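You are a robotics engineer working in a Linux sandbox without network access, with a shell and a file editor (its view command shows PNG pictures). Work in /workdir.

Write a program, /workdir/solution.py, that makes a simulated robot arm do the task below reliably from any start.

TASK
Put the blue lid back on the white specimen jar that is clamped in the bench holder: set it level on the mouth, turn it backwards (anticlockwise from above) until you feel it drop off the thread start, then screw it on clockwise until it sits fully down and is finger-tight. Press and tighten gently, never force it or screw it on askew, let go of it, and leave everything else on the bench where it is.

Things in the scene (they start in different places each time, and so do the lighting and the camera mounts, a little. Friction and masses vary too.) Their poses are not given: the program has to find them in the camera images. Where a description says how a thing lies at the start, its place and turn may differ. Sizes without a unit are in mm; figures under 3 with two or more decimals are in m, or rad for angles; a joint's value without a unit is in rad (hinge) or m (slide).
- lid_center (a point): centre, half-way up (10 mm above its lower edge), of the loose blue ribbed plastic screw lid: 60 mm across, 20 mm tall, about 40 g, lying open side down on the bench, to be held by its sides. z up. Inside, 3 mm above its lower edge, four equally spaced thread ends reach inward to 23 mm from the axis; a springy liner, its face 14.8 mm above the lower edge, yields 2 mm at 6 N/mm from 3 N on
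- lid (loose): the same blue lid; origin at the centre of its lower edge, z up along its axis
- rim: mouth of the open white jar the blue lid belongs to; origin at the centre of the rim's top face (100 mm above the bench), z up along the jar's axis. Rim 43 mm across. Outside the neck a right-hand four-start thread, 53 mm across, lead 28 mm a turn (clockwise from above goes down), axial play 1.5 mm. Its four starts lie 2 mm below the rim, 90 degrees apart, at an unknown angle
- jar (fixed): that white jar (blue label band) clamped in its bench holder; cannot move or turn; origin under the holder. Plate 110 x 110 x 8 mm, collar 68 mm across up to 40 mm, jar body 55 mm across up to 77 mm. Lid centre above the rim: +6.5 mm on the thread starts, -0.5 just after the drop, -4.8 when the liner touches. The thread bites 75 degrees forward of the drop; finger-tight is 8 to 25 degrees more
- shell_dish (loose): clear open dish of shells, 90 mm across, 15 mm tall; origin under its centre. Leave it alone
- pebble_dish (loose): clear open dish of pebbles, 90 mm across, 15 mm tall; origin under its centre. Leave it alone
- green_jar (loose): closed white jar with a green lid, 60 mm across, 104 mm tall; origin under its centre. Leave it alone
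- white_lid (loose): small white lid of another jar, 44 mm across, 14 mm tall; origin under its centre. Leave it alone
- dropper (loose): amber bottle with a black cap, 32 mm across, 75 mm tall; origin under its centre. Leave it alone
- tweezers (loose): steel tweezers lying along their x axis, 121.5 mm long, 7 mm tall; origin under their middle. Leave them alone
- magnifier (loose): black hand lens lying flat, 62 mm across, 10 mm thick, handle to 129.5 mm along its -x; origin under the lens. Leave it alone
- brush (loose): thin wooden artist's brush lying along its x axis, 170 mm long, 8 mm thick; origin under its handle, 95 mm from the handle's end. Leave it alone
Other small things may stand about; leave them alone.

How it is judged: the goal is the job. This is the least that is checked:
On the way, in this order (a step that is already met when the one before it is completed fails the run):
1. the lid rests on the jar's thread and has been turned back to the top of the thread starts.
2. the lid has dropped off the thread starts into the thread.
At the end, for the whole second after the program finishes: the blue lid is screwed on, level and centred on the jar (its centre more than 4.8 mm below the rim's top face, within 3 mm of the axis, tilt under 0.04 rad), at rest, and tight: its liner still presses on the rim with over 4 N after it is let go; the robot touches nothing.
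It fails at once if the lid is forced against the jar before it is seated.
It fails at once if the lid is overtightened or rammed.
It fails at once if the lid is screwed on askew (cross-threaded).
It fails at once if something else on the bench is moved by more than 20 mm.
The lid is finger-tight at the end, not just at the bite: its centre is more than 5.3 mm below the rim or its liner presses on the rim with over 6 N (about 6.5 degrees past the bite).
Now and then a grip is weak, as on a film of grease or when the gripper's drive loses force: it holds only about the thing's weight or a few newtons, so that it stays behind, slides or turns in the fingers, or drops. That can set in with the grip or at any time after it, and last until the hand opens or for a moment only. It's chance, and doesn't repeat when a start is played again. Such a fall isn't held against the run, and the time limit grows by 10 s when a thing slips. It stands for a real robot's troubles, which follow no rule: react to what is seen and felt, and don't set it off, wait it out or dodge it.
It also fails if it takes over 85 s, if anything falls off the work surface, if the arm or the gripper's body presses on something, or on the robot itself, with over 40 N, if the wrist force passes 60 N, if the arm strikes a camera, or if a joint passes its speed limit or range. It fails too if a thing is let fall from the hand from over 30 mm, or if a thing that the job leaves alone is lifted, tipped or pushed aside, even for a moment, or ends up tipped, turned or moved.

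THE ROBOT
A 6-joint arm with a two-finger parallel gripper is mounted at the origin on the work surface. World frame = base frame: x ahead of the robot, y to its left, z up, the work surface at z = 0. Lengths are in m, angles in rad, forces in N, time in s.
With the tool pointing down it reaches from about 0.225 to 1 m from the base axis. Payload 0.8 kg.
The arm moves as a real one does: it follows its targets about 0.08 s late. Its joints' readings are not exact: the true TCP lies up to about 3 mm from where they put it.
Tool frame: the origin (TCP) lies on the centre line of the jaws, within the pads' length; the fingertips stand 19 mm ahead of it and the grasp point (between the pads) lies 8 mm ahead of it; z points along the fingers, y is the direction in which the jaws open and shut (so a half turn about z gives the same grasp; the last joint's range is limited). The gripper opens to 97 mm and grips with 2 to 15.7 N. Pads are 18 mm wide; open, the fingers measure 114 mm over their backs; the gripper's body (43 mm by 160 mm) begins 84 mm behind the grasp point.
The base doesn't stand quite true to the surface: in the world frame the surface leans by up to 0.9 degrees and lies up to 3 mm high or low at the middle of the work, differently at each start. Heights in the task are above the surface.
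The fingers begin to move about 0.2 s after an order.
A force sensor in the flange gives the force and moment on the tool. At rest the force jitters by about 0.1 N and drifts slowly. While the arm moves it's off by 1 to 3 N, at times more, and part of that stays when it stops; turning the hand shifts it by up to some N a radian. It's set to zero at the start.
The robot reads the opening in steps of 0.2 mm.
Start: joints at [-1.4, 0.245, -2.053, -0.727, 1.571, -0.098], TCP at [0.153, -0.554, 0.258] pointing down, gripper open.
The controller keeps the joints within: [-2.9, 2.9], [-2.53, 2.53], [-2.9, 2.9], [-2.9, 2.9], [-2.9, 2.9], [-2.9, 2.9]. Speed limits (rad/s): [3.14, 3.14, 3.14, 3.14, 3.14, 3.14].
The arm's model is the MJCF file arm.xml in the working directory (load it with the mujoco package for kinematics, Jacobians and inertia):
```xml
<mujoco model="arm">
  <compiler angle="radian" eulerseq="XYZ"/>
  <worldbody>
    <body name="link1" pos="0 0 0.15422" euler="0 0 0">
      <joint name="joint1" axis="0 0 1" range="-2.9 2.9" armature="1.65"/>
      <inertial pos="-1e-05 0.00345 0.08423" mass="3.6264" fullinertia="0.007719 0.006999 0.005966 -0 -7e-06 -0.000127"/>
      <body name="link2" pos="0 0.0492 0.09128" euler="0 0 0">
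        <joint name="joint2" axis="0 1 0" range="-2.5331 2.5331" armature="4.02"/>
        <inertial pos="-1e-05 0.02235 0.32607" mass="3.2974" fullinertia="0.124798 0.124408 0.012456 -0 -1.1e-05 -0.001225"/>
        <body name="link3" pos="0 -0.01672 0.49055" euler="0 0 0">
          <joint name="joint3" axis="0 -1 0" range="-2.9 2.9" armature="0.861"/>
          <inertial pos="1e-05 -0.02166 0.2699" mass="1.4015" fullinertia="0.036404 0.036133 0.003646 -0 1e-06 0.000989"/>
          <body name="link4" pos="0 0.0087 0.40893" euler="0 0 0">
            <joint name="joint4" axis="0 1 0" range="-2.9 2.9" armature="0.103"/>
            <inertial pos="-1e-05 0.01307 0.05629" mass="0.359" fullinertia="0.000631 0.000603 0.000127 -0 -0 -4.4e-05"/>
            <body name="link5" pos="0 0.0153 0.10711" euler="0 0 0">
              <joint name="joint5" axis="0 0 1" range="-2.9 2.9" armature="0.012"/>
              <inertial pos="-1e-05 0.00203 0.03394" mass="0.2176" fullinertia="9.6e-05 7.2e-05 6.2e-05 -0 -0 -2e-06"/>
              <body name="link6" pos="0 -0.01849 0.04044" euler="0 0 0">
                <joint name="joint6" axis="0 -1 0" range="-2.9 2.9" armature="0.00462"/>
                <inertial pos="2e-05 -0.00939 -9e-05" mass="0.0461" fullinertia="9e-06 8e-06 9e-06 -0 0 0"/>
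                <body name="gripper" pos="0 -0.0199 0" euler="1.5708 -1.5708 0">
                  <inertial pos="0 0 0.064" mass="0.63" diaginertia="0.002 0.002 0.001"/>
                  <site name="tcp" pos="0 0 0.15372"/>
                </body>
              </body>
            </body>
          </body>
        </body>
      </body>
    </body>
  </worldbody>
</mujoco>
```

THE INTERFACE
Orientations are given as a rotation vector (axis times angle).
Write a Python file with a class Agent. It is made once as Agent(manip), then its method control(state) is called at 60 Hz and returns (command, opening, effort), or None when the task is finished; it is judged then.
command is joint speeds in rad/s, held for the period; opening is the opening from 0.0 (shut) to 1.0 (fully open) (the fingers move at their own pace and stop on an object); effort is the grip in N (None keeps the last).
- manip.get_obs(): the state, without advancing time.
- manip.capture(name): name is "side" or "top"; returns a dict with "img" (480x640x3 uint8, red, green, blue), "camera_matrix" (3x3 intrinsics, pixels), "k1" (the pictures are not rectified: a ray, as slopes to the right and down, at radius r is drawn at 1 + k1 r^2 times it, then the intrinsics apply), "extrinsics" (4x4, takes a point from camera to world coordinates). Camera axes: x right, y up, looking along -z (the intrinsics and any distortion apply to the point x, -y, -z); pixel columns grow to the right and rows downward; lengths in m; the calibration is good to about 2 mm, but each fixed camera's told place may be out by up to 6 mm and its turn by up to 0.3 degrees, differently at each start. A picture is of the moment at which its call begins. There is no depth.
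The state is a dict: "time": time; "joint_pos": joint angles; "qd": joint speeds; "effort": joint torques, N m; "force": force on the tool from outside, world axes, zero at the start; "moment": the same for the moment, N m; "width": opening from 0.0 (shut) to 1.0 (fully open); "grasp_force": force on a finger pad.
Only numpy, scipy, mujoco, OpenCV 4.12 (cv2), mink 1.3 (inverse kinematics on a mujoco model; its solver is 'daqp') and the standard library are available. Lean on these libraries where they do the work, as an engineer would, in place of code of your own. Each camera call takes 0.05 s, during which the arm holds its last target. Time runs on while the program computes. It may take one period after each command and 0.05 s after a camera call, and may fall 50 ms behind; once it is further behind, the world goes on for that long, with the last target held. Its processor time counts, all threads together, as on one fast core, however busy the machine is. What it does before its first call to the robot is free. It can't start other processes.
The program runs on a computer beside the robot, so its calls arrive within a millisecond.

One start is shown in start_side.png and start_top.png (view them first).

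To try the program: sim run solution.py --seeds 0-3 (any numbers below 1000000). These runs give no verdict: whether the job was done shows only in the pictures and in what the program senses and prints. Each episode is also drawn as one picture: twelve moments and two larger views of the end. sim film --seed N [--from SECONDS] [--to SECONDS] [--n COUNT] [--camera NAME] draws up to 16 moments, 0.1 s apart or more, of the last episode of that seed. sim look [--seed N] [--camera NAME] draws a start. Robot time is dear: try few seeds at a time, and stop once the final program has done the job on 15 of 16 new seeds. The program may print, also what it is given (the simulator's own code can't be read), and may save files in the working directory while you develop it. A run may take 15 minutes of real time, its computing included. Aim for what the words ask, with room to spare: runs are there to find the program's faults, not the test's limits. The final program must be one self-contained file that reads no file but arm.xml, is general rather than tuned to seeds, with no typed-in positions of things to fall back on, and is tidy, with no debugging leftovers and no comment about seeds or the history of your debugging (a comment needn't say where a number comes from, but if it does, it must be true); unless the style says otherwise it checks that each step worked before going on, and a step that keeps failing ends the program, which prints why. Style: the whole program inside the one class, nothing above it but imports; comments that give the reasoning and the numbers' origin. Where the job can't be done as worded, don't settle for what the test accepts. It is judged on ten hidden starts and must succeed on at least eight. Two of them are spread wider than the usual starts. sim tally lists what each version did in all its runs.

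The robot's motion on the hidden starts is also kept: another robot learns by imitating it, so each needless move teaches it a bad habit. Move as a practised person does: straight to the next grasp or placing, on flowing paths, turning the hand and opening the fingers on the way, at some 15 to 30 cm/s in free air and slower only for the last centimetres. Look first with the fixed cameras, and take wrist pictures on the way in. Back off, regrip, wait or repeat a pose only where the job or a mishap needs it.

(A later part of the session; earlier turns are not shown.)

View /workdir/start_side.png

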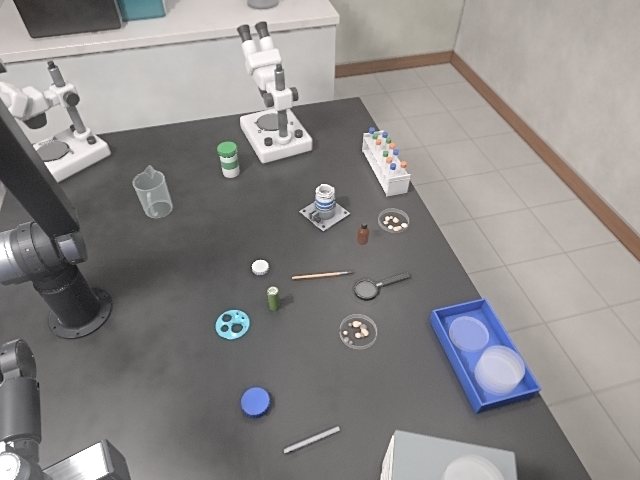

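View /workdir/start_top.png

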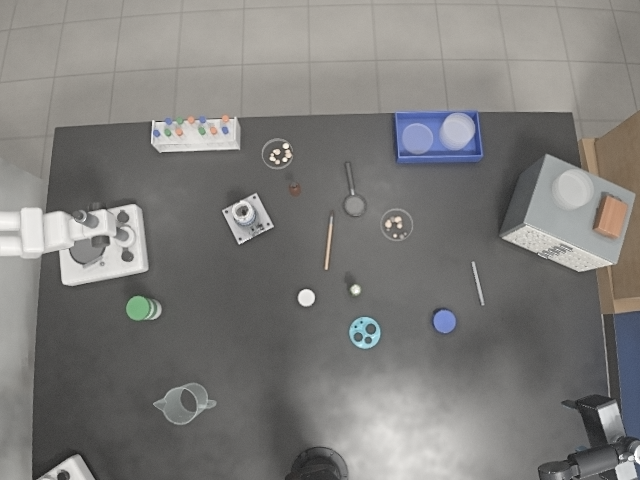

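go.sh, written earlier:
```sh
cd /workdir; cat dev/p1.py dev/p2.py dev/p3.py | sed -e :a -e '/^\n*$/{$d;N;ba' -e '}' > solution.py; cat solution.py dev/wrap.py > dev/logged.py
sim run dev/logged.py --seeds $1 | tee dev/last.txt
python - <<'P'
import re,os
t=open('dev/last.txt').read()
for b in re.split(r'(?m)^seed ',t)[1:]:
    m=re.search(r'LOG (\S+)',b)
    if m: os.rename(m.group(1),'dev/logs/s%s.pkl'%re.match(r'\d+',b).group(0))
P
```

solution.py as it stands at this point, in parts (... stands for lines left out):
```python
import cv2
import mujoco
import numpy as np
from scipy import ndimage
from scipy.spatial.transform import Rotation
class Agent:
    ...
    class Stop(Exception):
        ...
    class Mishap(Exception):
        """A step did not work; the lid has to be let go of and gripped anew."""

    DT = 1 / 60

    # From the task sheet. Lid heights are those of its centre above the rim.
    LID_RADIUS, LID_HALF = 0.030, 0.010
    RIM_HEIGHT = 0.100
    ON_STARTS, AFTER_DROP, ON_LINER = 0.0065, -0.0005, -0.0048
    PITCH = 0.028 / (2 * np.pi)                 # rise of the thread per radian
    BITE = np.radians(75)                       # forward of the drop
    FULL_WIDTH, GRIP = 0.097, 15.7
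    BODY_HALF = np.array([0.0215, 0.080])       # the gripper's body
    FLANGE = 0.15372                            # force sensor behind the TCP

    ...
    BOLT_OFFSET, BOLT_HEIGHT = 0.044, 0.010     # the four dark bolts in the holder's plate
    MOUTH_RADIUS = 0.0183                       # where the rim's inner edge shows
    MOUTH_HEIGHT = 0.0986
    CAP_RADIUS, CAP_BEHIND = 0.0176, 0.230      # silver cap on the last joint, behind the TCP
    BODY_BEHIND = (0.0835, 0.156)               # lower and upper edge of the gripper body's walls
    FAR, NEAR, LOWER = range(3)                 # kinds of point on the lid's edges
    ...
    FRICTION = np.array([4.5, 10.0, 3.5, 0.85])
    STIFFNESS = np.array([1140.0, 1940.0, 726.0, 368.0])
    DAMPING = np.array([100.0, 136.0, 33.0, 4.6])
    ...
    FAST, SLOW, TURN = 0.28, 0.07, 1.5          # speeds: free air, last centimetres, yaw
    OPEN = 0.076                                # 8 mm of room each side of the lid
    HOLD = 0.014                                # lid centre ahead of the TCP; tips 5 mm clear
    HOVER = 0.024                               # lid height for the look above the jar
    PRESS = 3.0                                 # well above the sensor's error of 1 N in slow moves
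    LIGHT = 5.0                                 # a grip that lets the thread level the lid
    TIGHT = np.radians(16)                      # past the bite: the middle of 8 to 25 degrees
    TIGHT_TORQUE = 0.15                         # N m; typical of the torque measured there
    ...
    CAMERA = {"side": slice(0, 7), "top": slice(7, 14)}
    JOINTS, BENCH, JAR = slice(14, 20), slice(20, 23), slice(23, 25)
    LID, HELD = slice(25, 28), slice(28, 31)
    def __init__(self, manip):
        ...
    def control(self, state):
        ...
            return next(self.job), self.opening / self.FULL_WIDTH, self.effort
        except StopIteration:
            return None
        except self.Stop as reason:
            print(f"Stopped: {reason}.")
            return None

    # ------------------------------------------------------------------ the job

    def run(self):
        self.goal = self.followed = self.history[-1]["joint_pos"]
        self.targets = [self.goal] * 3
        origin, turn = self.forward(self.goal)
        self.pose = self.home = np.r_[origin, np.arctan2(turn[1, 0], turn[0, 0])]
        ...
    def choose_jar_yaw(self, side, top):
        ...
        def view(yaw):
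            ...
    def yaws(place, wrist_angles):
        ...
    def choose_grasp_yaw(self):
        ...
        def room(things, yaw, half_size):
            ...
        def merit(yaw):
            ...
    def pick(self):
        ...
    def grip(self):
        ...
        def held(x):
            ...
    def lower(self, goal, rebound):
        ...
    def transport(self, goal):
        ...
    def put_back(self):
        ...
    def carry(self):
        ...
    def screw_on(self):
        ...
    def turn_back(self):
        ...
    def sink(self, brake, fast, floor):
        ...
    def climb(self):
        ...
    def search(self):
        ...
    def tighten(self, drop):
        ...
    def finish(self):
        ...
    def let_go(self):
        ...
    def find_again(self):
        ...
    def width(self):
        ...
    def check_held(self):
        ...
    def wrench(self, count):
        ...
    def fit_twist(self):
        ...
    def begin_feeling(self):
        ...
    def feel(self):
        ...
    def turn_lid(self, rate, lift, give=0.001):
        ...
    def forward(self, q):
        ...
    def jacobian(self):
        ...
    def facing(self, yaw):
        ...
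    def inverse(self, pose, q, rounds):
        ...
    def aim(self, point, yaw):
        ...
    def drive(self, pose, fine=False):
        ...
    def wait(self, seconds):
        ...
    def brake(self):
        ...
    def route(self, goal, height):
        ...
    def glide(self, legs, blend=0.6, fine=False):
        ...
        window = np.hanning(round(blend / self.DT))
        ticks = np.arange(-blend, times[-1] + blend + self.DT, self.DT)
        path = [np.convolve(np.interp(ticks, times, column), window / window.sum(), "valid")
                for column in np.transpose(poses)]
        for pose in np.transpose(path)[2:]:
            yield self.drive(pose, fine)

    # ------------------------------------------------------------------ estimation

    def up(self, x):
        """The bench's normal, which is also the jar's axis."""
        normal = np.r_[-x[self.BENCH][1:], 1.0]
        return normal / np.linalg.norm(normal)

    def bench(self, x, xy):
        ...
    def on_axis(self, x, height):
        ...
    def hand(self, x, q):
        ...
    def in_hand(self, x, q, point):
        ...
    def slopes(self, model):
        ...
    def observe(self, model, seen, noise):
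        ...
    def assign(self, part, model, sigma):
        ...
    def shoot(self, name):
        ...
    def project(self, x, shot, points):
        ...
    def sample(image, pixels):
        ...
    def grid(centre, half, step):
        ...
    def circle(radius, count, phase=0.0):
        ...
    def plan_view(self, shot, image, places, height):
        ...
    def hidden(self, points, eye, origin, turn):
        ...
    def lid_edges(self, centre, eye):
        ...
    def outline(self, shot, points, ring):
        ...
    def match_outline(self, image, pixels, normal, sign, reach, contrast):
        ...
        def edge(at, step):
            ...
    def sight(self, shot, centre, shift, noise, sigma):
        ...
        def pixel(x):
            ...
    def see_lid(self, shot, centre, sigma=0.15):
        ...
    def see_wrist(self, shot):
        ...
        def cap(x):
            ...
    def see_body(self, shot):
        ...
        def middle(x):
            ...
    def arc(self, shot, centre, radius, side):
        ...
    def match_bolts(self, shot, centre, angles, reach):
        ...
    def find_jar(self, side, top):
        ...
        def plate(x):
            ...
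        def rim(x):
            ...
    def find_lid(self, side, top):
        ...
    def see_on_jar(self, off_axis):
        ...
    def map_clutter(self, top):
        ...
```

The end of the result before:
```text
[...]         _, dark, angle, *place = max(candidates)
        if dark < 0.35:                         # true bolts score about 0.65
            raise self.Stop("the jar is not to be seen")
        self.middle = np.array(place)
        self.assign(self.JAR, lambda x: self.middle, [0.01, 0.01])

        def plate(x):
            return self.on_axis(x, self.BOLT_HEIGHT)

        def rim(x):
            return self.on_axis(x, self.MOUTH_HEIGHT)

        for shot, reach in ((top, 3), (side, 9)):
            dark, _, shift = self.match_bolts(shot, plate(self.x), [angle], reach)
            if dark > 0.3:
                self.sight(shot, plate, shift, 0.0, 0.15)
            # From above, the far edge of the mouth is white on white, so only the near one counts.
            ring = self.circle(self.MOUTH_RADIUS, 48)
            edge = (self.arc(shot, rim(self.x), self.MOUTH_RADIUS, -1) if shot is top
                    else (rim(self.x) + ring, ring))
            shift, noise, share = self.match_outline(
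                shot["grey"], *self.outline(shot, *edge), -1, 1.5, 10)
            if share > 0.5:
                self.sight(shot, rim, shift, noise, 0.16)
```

```bash
cd /workdir && sed -n 900,948p solution.py; for c in LID_HALF ON_LINER AFTER_DROP FLANGE TURN LIGHT BODY_HALF; do echo $c $(grep -c "self.$c" solution.py); done; cat dev/wrap.py; cat dev/go.sh; sim tally
```

```text
                self.sight(shot, rim, shift, noise, 0.16)

    def find_lid(self, side, top):
        """Look for a blue disc with no blue round it (which rules out the tray) on the bench."""
        radius = np.linalg.norm(self.grid((0, 0), 0.052, 0.002), axis=-1)
        inside, around = radius < 0.026, (radius > 0.044) & (radius < 0.052)
        kernel = (inside / inside.sum() - 2 * around / around.sum()).astype(np.float32)
        # The last two tries are for a lid paled by glare.
        for shot, full_blue in ((top, 35), (side, 35), (top, 18), (side, 18)):
            blue = np.clip(shot["blue"] / full_blue, 0, 1)
            if shot is side:    # blank out the jar's blue band
                band = self.project(self.x, shot, self.on_axis(self.x, 0.055))
                cv2.circle(blue, tuple(band.round().astype(int)), 16, 0.0, -1)
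            plan = self.plan_view(shot, blue, self.work_area, self.LID_HALF)
            score = cv2.filter2D(plan, -1, kernel)
            if score.max() < 0.7:
                continue
            place = self.work_area[score > score.max() - 0.02]
            place = place[np.linalg.norm(place - place[0], axis=1) < 0.03].mean(0)
            self.assign(self.LID, lambda x: np.r_[place, self.bench(x, place) + self.LID_HALF],
                        [0.01, 0.01, 0.0003])
            if any([self.see_lid(view, lambda x: x[self.LID]) for view in (top, side)]):
                return True
        return False

    def see_on_jar(self, off_axis):
        """The height of a lid that sits on the jar, or None if none is seen there."""
        self.assign(self.LID, lambda x: self.on_axis(x, self.RIM_HEIGHT), [off_axis] * 2 + [0.005])
        if self.see_lid(self.shoot("side"), lambda x: x[self.LID]):
            return (self.x[self.LID] - self.on_axis(self.x, self.RIM_HEIGHT))[2]
        return None

    def map_clutter(self, top):
        """Note where the bench shows edges of other things, and which may reach the hand's body.

        Those are the two jars, and fixtures: outlines that run off the work area or are longer than
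        any loose thing (170 mm).
        """
        places = self.work_area
        grey = self.plan_view(top, top["grey"], places, self.LID_HALF)
        edges = cv2.Canny(grey.astype(np.uint8), 35, 70)
        edges[np.linalg.norm(places - self.x[self.LID][:2], axis=-1) < 0.042] = 0
        _, labels, sizes, _ = cv2.connectedComponentsWithStats(edges)
        large = sizes[:, 2:4].max(1) * 0.002 > 0.19
        large[labels[:, [0, 1, -2, -1]]] = True
        fixture = (edges > 0) & large[labels]
        green = self.plan_view(top, top["green"], places, self.RIM_HEIGHT) > 15
        jar = np.linalg.norm(places - self.x[self.JAR], axis=-1) < 0.03
        self.edges, self.tall = places[edges > 0], places[fixture | green | jar]
LID_HALF 4
ON_LINER 0
AFTER_DROP 3
FLANGE 1
TURN 1
LIGHT 2
BODY_HALF 2

import pickle as _pk, time as _tm
_Base=Agent
_FAULT=''
class Agent(_Base):
    def __init__(s,m):
        super().__init__(m);s._log=[];s._shots=[];s._f=None
    def shoot(s,n):
        r=super().shoot(n);s._shots.append(dict({k:r[k] for k in('img','camera_matrix','k1','extrinsics','name','q')},t=s.history[-1]['time'],tag=s._tag(),x=s.x.copy(),cov=s.cov.copy(),middle=s.middle));return r
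    def _tag(s):
        g=s.job;n=[]
        while g is not None and hasattr(g,'gi_code'):
            n.append(g.gi_code.co_name);g=g.gi_yieldfrom
        return '/'.join(dict.fromkeys(x for x in n[1:] if x not in('screw_on','turn_back')))
    def tighten(s,drop):
        s._drop=drop
        yield from super().tighten(drop)
    def see_on_jar(s,o):
        r=super().see_on_jar(o);print('on jar',r and round(r*1e3,1));return r
    def begin_feeling(s):
        if _FAULT=='off' and not hasattr(s,'_o'): s._o=1;s.x[s.JAR]+=[.003,-.003]
        super().begin_feeling()
    def _fault(s,r,st):
        tag=s._tag();v,o,e=r;t=st['time'];z=s.pose[2]
        go={'stay':tag.startswith('carry'),'fall':tag.startswith('carry') and z>.16 and t>getattr(s,'_c',1e9)+1.3,'onjar':tag=='sink' and s._f and s._f[0]<.014,'weak':tag=='sink','weakt':tag=='tighten',
            'noturn':tag=='climb','noturnt':tag=='tighten' and s._drop is not None and s._drop-s.pose[3]>.7,'off':False}[_FAULT]
        if tag.startswith('carry') and not hasattr(s,'_c'): s._c=t
        if _FAULT=='stay': go=tag=='pick/grip' and s.width()<.062 or go
        if go and not hasattr(s,'_t0'): s._t0=t;print('FAULT',_FAULT,round(t,1))
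        if hasattr(s,'_t0') and not hasattr(s,'_done'):
            if s.opening>0 or (_FAULT in('stay','fall','onjar') and t>s._t0+(.75 if _FAULT=='stay' else .25)): s._done=1
            elif _FAULT in('weak','weakt'): e=2.
            else: o=.0625/.097
        return v,o,e
    def feel(s):
        s._f=super().feel();return s._f
    def control(s,st):
        s._f=None;r=super().control(st)
        if r is not None and _FAULT: r=s._fault(r,st)
        s._log.append(dict(st,tag=s._tag(),pose=s.pose.copy(),goal=s.goal,sent=s.targets[-1],feel=s._f or (np.nan,)*4,push=getattr(s,'push',np.zeros(2))[:2].copy(),
            off=(s.centre-s.rim if hasattr(s,'rim') else np.zeros(3)),pm=s.forward(st['joint_pos'])[0],held=s.x[s.HELD].copy()))
        if abs(st['force'][2])>30 or np.linalg.norm(st['moment'][:2])>3: r=None;print('ABORT',s._tag(),st['force'],st['moment'])
        if r is None:
            s.shoot('side');s.shoot('top')
            fn='dev/logs/r_%d.pkl'%(_tm.time()*1000)
            _pk.dump(dict(log=s._log,shots=s._shots,x=s.x,cov=s.cov,middle=s.middle,drop=getattr(s,'_drop',None)),open(fn,'wb'));print('LOG',fn,'held',np.round(s.x[s.HELD]*1e3,1),'bench',np.round(s.x[s.BENCH]*1e3,1))
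        return r
cd /workdir; cat dev/p1.py dev/p2.py dev/p3.py | sed -e :a -e '/^\n*$/{$d;N;ba' -e '}' > solution.py; cat solution.py dev/wrap.py | sed "s/^_FAULT=''/_FAULT='$2'/" > dev/logged.py
sim run dev/logged.py --seeds $1 | tee dev/last.txt
python - <<'P'
import re,os
t=open('dev/last.txt').read()
for b in re.split(r'(?m)^seed ',t)[1:]:
    m=re.search(r'LOG (\S+)',b)
    if m: os.rename(m.group(1),'dev/logs/s%s.pkl'%re.match(r'\d+',b).group(0))
P
versions 1-7: 58 runs
version 8, dev/logged.py: 10 runs, on seeds 2-11; peak wrist force 18 N, highest fall 0 mm, largest shift of a thing to be left alone 0 mm
version 9, dev/logged.py: 6 runs, on seeds 8,12-16; peak wrist force 8 N, highest fall 0 mm, largest shift of a thing to be left alone 0 mm
version 10, dev/logged.py: 1 runs, on seeds 17; peak wrist force 5 N, highest fall 0 mm, largest shift of a thing to be left alone 0 mm
version 11, dev/logged.py: 1 runs, on seeds 18; peak wrist force 7 N, highest fall 120 mm, largest shift of a thing to be left alone 0 mm
version 12, dev/logged.py: 1 runs, on seeds 19; peak wrist force 6 N, highest fall 0 mm, largest shift of a thing to be left alone 0 mm
version 13, dev/logged.py: 1 runs, on seeds 20; peak wrist force 4 N, highest fall 0 mm, largest shift of a thing to be left alone 0 mm
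version 14, dev/logged.py: 1 runs, on seeds 21; peak wrist force 9 N, highest fall 0 mm, largest shift of a thing to be left alone 0 mm
version 15, dev/logged.py: 1 runs, on seeds 22; peak wrist force 6 N, highest fall 0 mm, largest shift of a thing to be left alone 0 mm
version 16, dev/logged.py: 1 runs, on seeds 23; peak wrist force 10 N, highest fall 21 mm, largest shift of a thing to be left alone 5 mm
version 17, dev/logged.py: 2 runs, on seeds 23-24; peak wrist force 15 N, highest fall 0 mm, largest shift of a thing to be left alone 0 mm
version 18, dev/logged.py: 1 runs, on seeds 23; peak wrist force 5 N, highest fall 0 mm, largest shift of a thing to be left alone 0 mm
version 19, dev/logged.py: 3 runs, on seeds 25-27; peak wrist force 8 N, highest fall 0 mm, largest shift of a thing to be left alone 0 mm
The program as it stands hasn't run.
```

```bash
cd /workdir && cat dev/sub.py; awk 'length>100{print FNR": "$0}' solution.py
```

```text
def sub(f,*pairs):
    p=open(f).read()
    for a,b in pairs:
        assert a in p,a
        p=p.replace(a,b)
    open(f,'w').write(p)
def cut(f,a,b,new):
    p=open(f).read();i=p.index(a);j=p.index(b,i);open(f,'w').write(p[:i]+new+p[j:])
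296:         """Lower the lid until it bears on the jar: fast above the height brake, never below floor."""
307:                 self.press_zero += 0.05 * press     # follow the sensor's drift while nothing touches
336:         """The lid lies on the rim: slide it about under a light press until it slips on to the neck.
446:         """Fit the offset of the torque about the vertical, a sinusoid of the yaw (0.1 N m a radian).
478:         """The lid's height, the hand's yaw, the press on the jar and the torque against screwing."""
602:             times.append(times[-1] + max(np.linalg.norm(move[:3]) / speed, abs(move[3]) / self.TURN))
668:         shot["blue"] = blue - np.maximum(red, green) - 0.2 * abs(green - red)   # cyan scores nothing
769:         noise is the fit's covariance, sigma the further scatter of that kind of landmark, in pixels.
795:         sign = np.select([kind == self.NEAR, kind == self.LOWER], [1, -1], np.sign(inside - outside))
```

```bash
cd /workdir && python - <<'P'
exec(open('dev/sub.py').read())
sub('solution.py',
('ON_STARTS, AFTER_DROP, ON_LINER = 0.0065, -0.0005, -0.0048','ON_STARTS, AFTER_DROP = 0.0065, -0.0005'),
('"""Lower the lid until it bears on the jar: fast above the height brake, never below floor."""','"""Lower the lid on to the jar: fast above the height brake, never below floor."""'),
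("# follow the sensor's drift while nothing touches","# follow the sensor's drift while free"),
("The lid lies on the rim: slide it about under a light press until it slips on to the neck.","The lid lies on the rim: slide it, lightly pressed, until it slips on to the neck."),
("Fit the offset of the torque about the vertical, a sinusoid of the yaw (0.1 N m a radian).","Fit the vertical torque's offset, a sinusoid of the yaw (about 0.1 N m a radian)."),
("The lid's height, the hand's yaw, the press on the jar and the torque against screwing.","The lid's height, the hand's yaw, the press on the jar and the screwing torque."),
("            times.append(times[-1] + max(np.linalg.norm(move[:3]) / speed, abs(move[3]) / self.TURN))\n","            duration = max(np.linalg.norm(move[:3]) / speed, abs(move[3]) / self.TURN)\n            times.append(times[-1] + duration)\n"),
("# cyan scores nothing","# cyan scores zero"),
("noise is the fit's covariance, sigma the further scatter of that kind of landmark, in pixels.","noise is the fit's covariance, sigma the further scatter of such a landmark, in pixels."),
("        sign = np.select([kind == self.NEAR, kind == self.LOWER], [1, -1], np.sign(inside - outside))\n","        sign = np.select([kind == self.NEAR, kind == self.LOWER], [1, -1],\n                         np.sign(inside - outside))\n"),
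)
P
awk 'length>100{print FNR": "$0}' solution.py; python -c "import ast;ast.parse(open('solution.py').read())"; sim run solution.py --seeds 200-203
```

```text
seed 200: ran (19.31 s, 0.09 s of it while the program computed)
  peaks (forces smoothed over 0.04 s; joint_speed as a share of its limit): {'wrist_N': 5.98, 'joint_speed': 0.41}
  printed:
    Tight after 91 degrees forward, at 0.15 N m.
    Let go; the lid's centre is seen 5.3 mm below the rim.
seed 201: ran (19.62 s, 0.09 s of it while the program computed)
  peaks (forces smoothed over 0.04 s; joint_speed as a share of its limit): {'wrist_N': 6.18, 'joint_speed': 0.24}
  printed:
    Tight after 92 degrees forward, at 0.15 N m.
    Let go; the lid's centre is seen 5.3 mm below the rim.
seed 202: ran (50.87 s, 0.1 s of it while the program computed)
  peaks (forces smoothed over 0.04 s; joint_speed as a share of its limit): {'wrist_N': 20.34, 'joint_speed': 0.48}
  printed:
    At 11.3 s: the lid has shifted in the fingers.
    At 20.6 s: the lid has shifted in the fingers.
    At 24.1 s: the lid has slipped out of the fingers.
    At 31.3 s: the lid resists turning back.
    At 36.9 s: the lid dropped from the wrong height.
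    At 43.0 s: the lid dropped from the wrong height.
    At 49.1 s: the lid dropped from the wrong height.
    Stopped: the lid dropped from the wrong height, and trying again has not helped.
seed 203: ran (19.65 s, 0.08 s of it while the program computed)
  peaks (forces smoothed over 0.04 s; joint_speed as a share of its limit): {'wrist_N': 4.96, 'joint_speed': 0.57}
  printed:
    Tight after 91 degrees forward, at 0.16 N m.
    Let go; the lid's centre is seen 5.3 mm below the rim.
seed 200 drawn, picture: /workdir/pics/film_91_200.png
seed 201 drawn, picture: /workdir/pics/film_91_201.png
seed 202 drawn, picture: /workdir/pics/film_91_202.png
seed 203 drawn, picture: /workdir/pics/film_91_203.png
4 run
```

View /workdir/pics/film_91_202.png

```bash
cd /workdir && sim film --seed 202 --from 3 --to 12 --n 16; sim tally | tail -3
```

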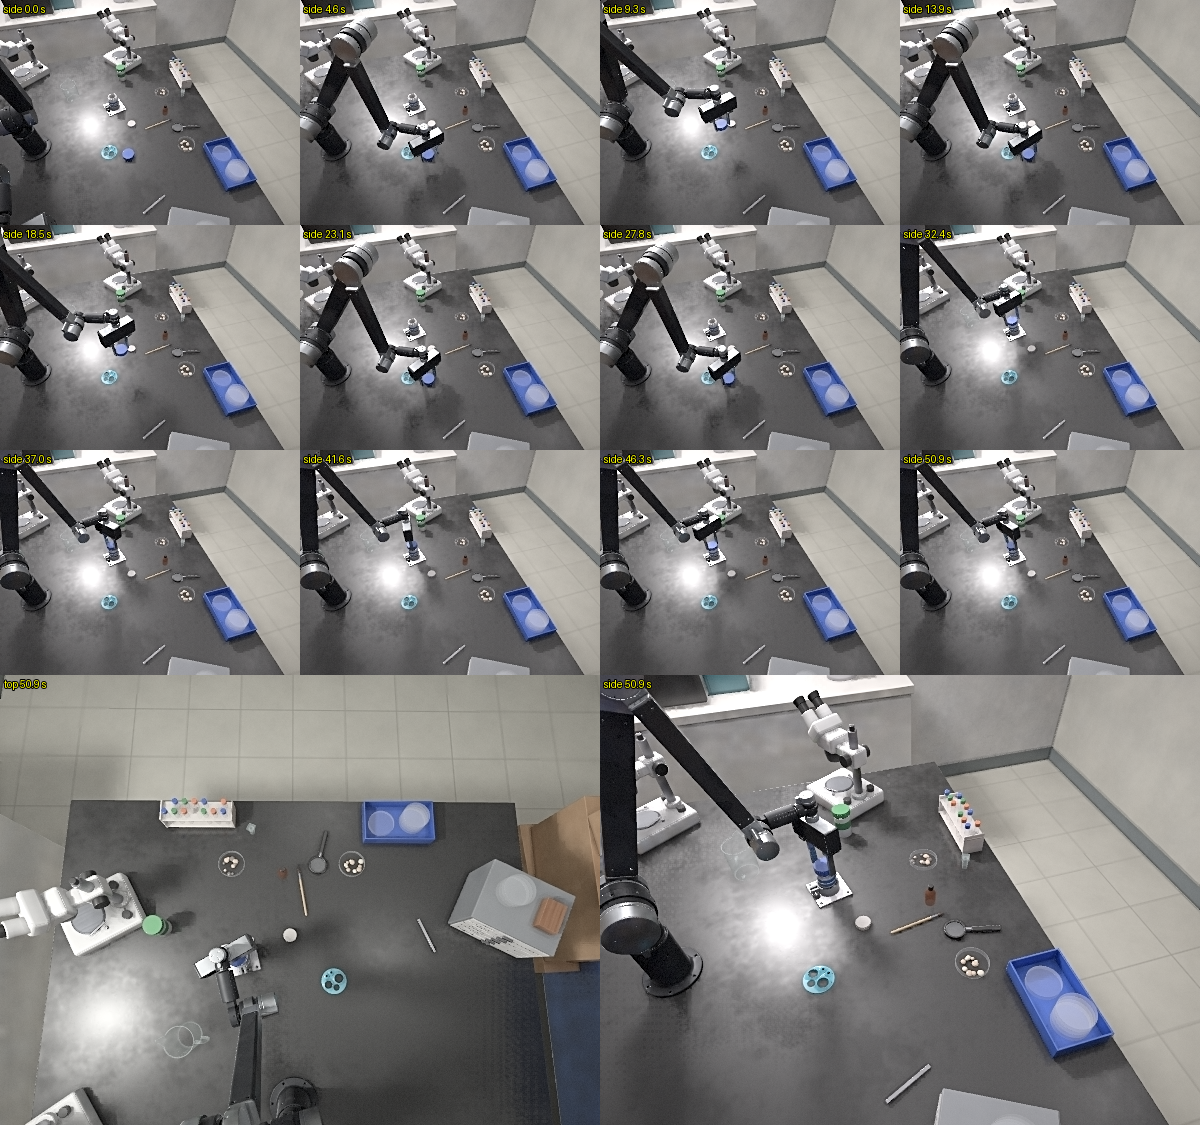

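```text
picture: /workdir/pics/part_0_202.png
version 18, dev/logged.py: 1 runs, on seeds 23; peak wrist force 5 N, highest fall 0 mm, largest shift of a thing to be left alone 0 mm
version 19, dev/logged.py: 3 runs, on seeds 25-27; peak wrist force 8 N, highest fall 0 mm, largest shift of a thing to be left alone 0 mm
version 20, solution.py as it stands: 4 runs, on seeds 200-203; peak wrist force 20 N, highest fall 1 mm, largest shift of a thing to be left alone 0 mm
```

```bash
cd /workdir && python - <<'P'
s=open('solution.py').read()
a=s.index('    # ------------------------------------------------------------------ the job')
b=s.index('    # ------------------------------------------------------------------ estimation')
open('dev/p1.py','w').write(s[:a]);open('dev/p2.py','w').write(s[a:b]);open('dev/p3.py','w').write(s[b:])
P
cp solution.py dev/v20.py; bash dev/go.sh 202; python dev/show.py 202; cat dev/show.py; cat dev/replay.py
```

```text
seed 202: ran (68.38 s, 0.14 s of it while the program computed)
  peaks (forces smoothed over 0.04 s; joint_speed as a share of its limit): {'wrist_N': 16.5, 'joint_speed': 0.38}
  printed:
    At 11.4 s: the lid has shifted in the fingers.
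    At 32.1 s: the lid does not find the neck.
    At 57.6 s: the lid does not find the neck.
    ABORT climb [10.67151995  8.60531769 -1.6808916 ] [ 1.94449096 -2.36575074 -0.34287056]
    LOG dev/logs/r_1799223629676.pkl held [ 1.3 -0.  14.5] bench [-4.7  2.3 -4.7]
seed 202 drawn, picture: /workdir/pics/film_92_202.png
1 run
import pickle,sys;sys.path.insert(0,'dev')
from plot import *
for k,s in enumerate(sys.argv[1:]):
    L=pickle.load(open(f'dev/logs/s{s}.pkl','rb'))['log'];i=[n for n,x in enumerate(L) if np.isfinite(x['feel'][0])];L=L[i[0]:i[-1]+1]
    A=lambda n:np.array([x[n] for x in L]);F=A('feel');F=np.array([np.interp(A('time'),A('time')[np.isfinite(c)],c[np.isfinite(c)]) for c in F.T]).T
    plot(A('time'),[('h',1e3*np.c_[F[:,0],A('off')[:,2]]),('yaw',np.degrees(F[:,1]-F[0,1])),('press',F[:,2]),('torque',F[:,3]),('push',A('push')),('off xy ref, meas',1e3*np.c_[A('off')[:,:2],(A('off')+A('pm')-A('pose')[:,:3])[:,:2]]),('qerr',1e3*(A('goal')-A('joint_pos'))[:,:4])],f'pics/p{k}.png',[x['tag'] for x in L],W=1400,H=150)
import pickle,sys,glob
exec(open('dev/p1.py').read()+open('dev/p2.py').read()+open('dev/p3.py').read())
np.set_printoptions(precision=1,suppress=True,linewidth=190)
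class Fake:
    def capture(s,n):return s.cur
    def get_obs(s):return {'joint_pos':s.cur['q']}
tiles=[]
class A(Agent):
    draw=False
    def sight(s,shot,c,shift,noise):
        v,J=s.slopes(lambda x:s.project(x,shot,c(x)));S=J@s.cov@J.T+noise;m=shift@np.linalg.solve(S,shift);s.nll+=min(m,16)/2
        ok=super().sight(shot,c,shift,noise);s.inn.append((shot['name'][0]+c.__name__[:4],shift,round(m,1),s.share));return ok
    def match_outline(s,im,px,*a):
        r=super().match_outline(im,px,*a);s.share=round(r[2],2)
        if s.draw and im is not s.cur['blue']:
            px=px+r[0];n,k=(105,3) if np.ptp(px)>0 and np.ptp(px,axis=0).max()>42 else (45,7) if np.ptp(px,axis=0).max()>24 else (35,9);u=((px.max(0)+px.min(0))/2).round();im=cv2.resize(cv2.getRectSubPix(s.cur['img'][...,::-1].copy(),(n,n),tuple(map(float,u))),None,fx=k,fy=k,interpolation=cv2.INTER_CUBIC)
            for v in(px-u+n/2)*k-.5:cv2.circle(im,tuple(v.round().astype(int)),1,(0,0,255),-1)
            cv2.putText(im,str(s.seed),(3,15),0,.6,(0,255,255));tiles.append(im)
        return r
    def project(s,x,shot,p):s.cur=shot;return super().project(x,shot,p)
    def sh(s,d):s.manip.cur=d;return s.shoot(d['name'])
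LOGS={}
def replay(seed,body=True,toplid=False,draw=False,**kw):
    if seed not in LOGS:LOGS[seed]=pickle.load(open(f'dev/logs/s{seed}.pkl','rb'))
    d=LOGS[seed];a=A(Fake());a.__dict__.update(kw);a.nll=0;a.seed=seed;a.inn=[];a.share=0;sh=d['shots'];L=d['log']
    for s in sh[2:]:s['tag']=[x['tag'] for x in L if x['time']<s['t']-1e-6][-1]
    S,T=a.sh(sh[0]),a.sh(sh[1]);a.draw=draw;a.find_jar(S,T);a.find_lid(S,T)
    for s in sh:
        if s['tag'].startswith('pick') and s['name']=='top':a.see_wrist(a.sh(s))
        if s['tag'].startswith('pick') and s['name']=='side':a.draw=draw;a.see_body(a.sh(s));pass
    q=[x for x in L if x['tag'].startswith('carry')][0]['joint_pos']
    def held(x):o,R=a.hand(x,q);return R.T@(x[a.LID]-o)*[1,0,1]
    a.assign(a.HELD,held,[.0005,.0003,.0005]);h0=a.x[a.HELD].copy()
    H=[s for s in sh if s['tag'].startswith('carry')];T=a.sh(H[1]);a.see_wrist(T);S=a.sh(H[0])
    if body:a.draw=draw;a.see_body(S);pass
    a.see_lid(S,lambda x:a.in_hand(x,S['q'],x[a.HELD]))
    if toplid:a.see_lid(T,lambda x:a.in_hand(x,T['q'],x[a.HELD]))
    rel=lambda q:(a.in_hand(a.x,q,a.x[a.HELD])-a.on_axis(a.x,.1))*1e3
    C=[x for x in L if x['tag']=='climb' and x['feel'][2]>1.2];top=rel(C[-1]['joint_pos'])[2]
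    lat=np.mean([rel(x['joint_pos'])[:2] for x in L if x['tag']=='tighten'],0)
    dh=(a.x[a.HELD]-h0)*1e3;x,c=a.x.copy(),a.cov.copy()
    a.draw=False;a.manip.cur=[s for s in sh if s['tag'].startswith('finish')][0];fin=a.see_on_jar(.0007)
    return a,np.r_[lat,top-6.5,(fin or np.nan)*1e3+6,dh[[0,2]]]
if __name__=='__main__':
    seeds=sys.argv[1:]
    for kw in(dict(body=True,draw=True),):
        print(kw);R=[]
        for s in seeds:
            a,r=replay(s,**kw);R.append(r)
            if 'draw' in kw or 'toplid' in kw:print(s,r,*[f'{n}{v}{sh}' for n,v,m,sh in a.inn[1:]])
        print('mean',np.nanmean(R,0),'sd',np.nanstd(R,0))
    tiles+=[tiles[0]*0]*(-len(tiles)%5);cv2.imwrite('pics/z.png',np.vstack([np.hstack(tiles[i:i+5]) for i in range(0,min(30,len(tiles)),5)]))
```

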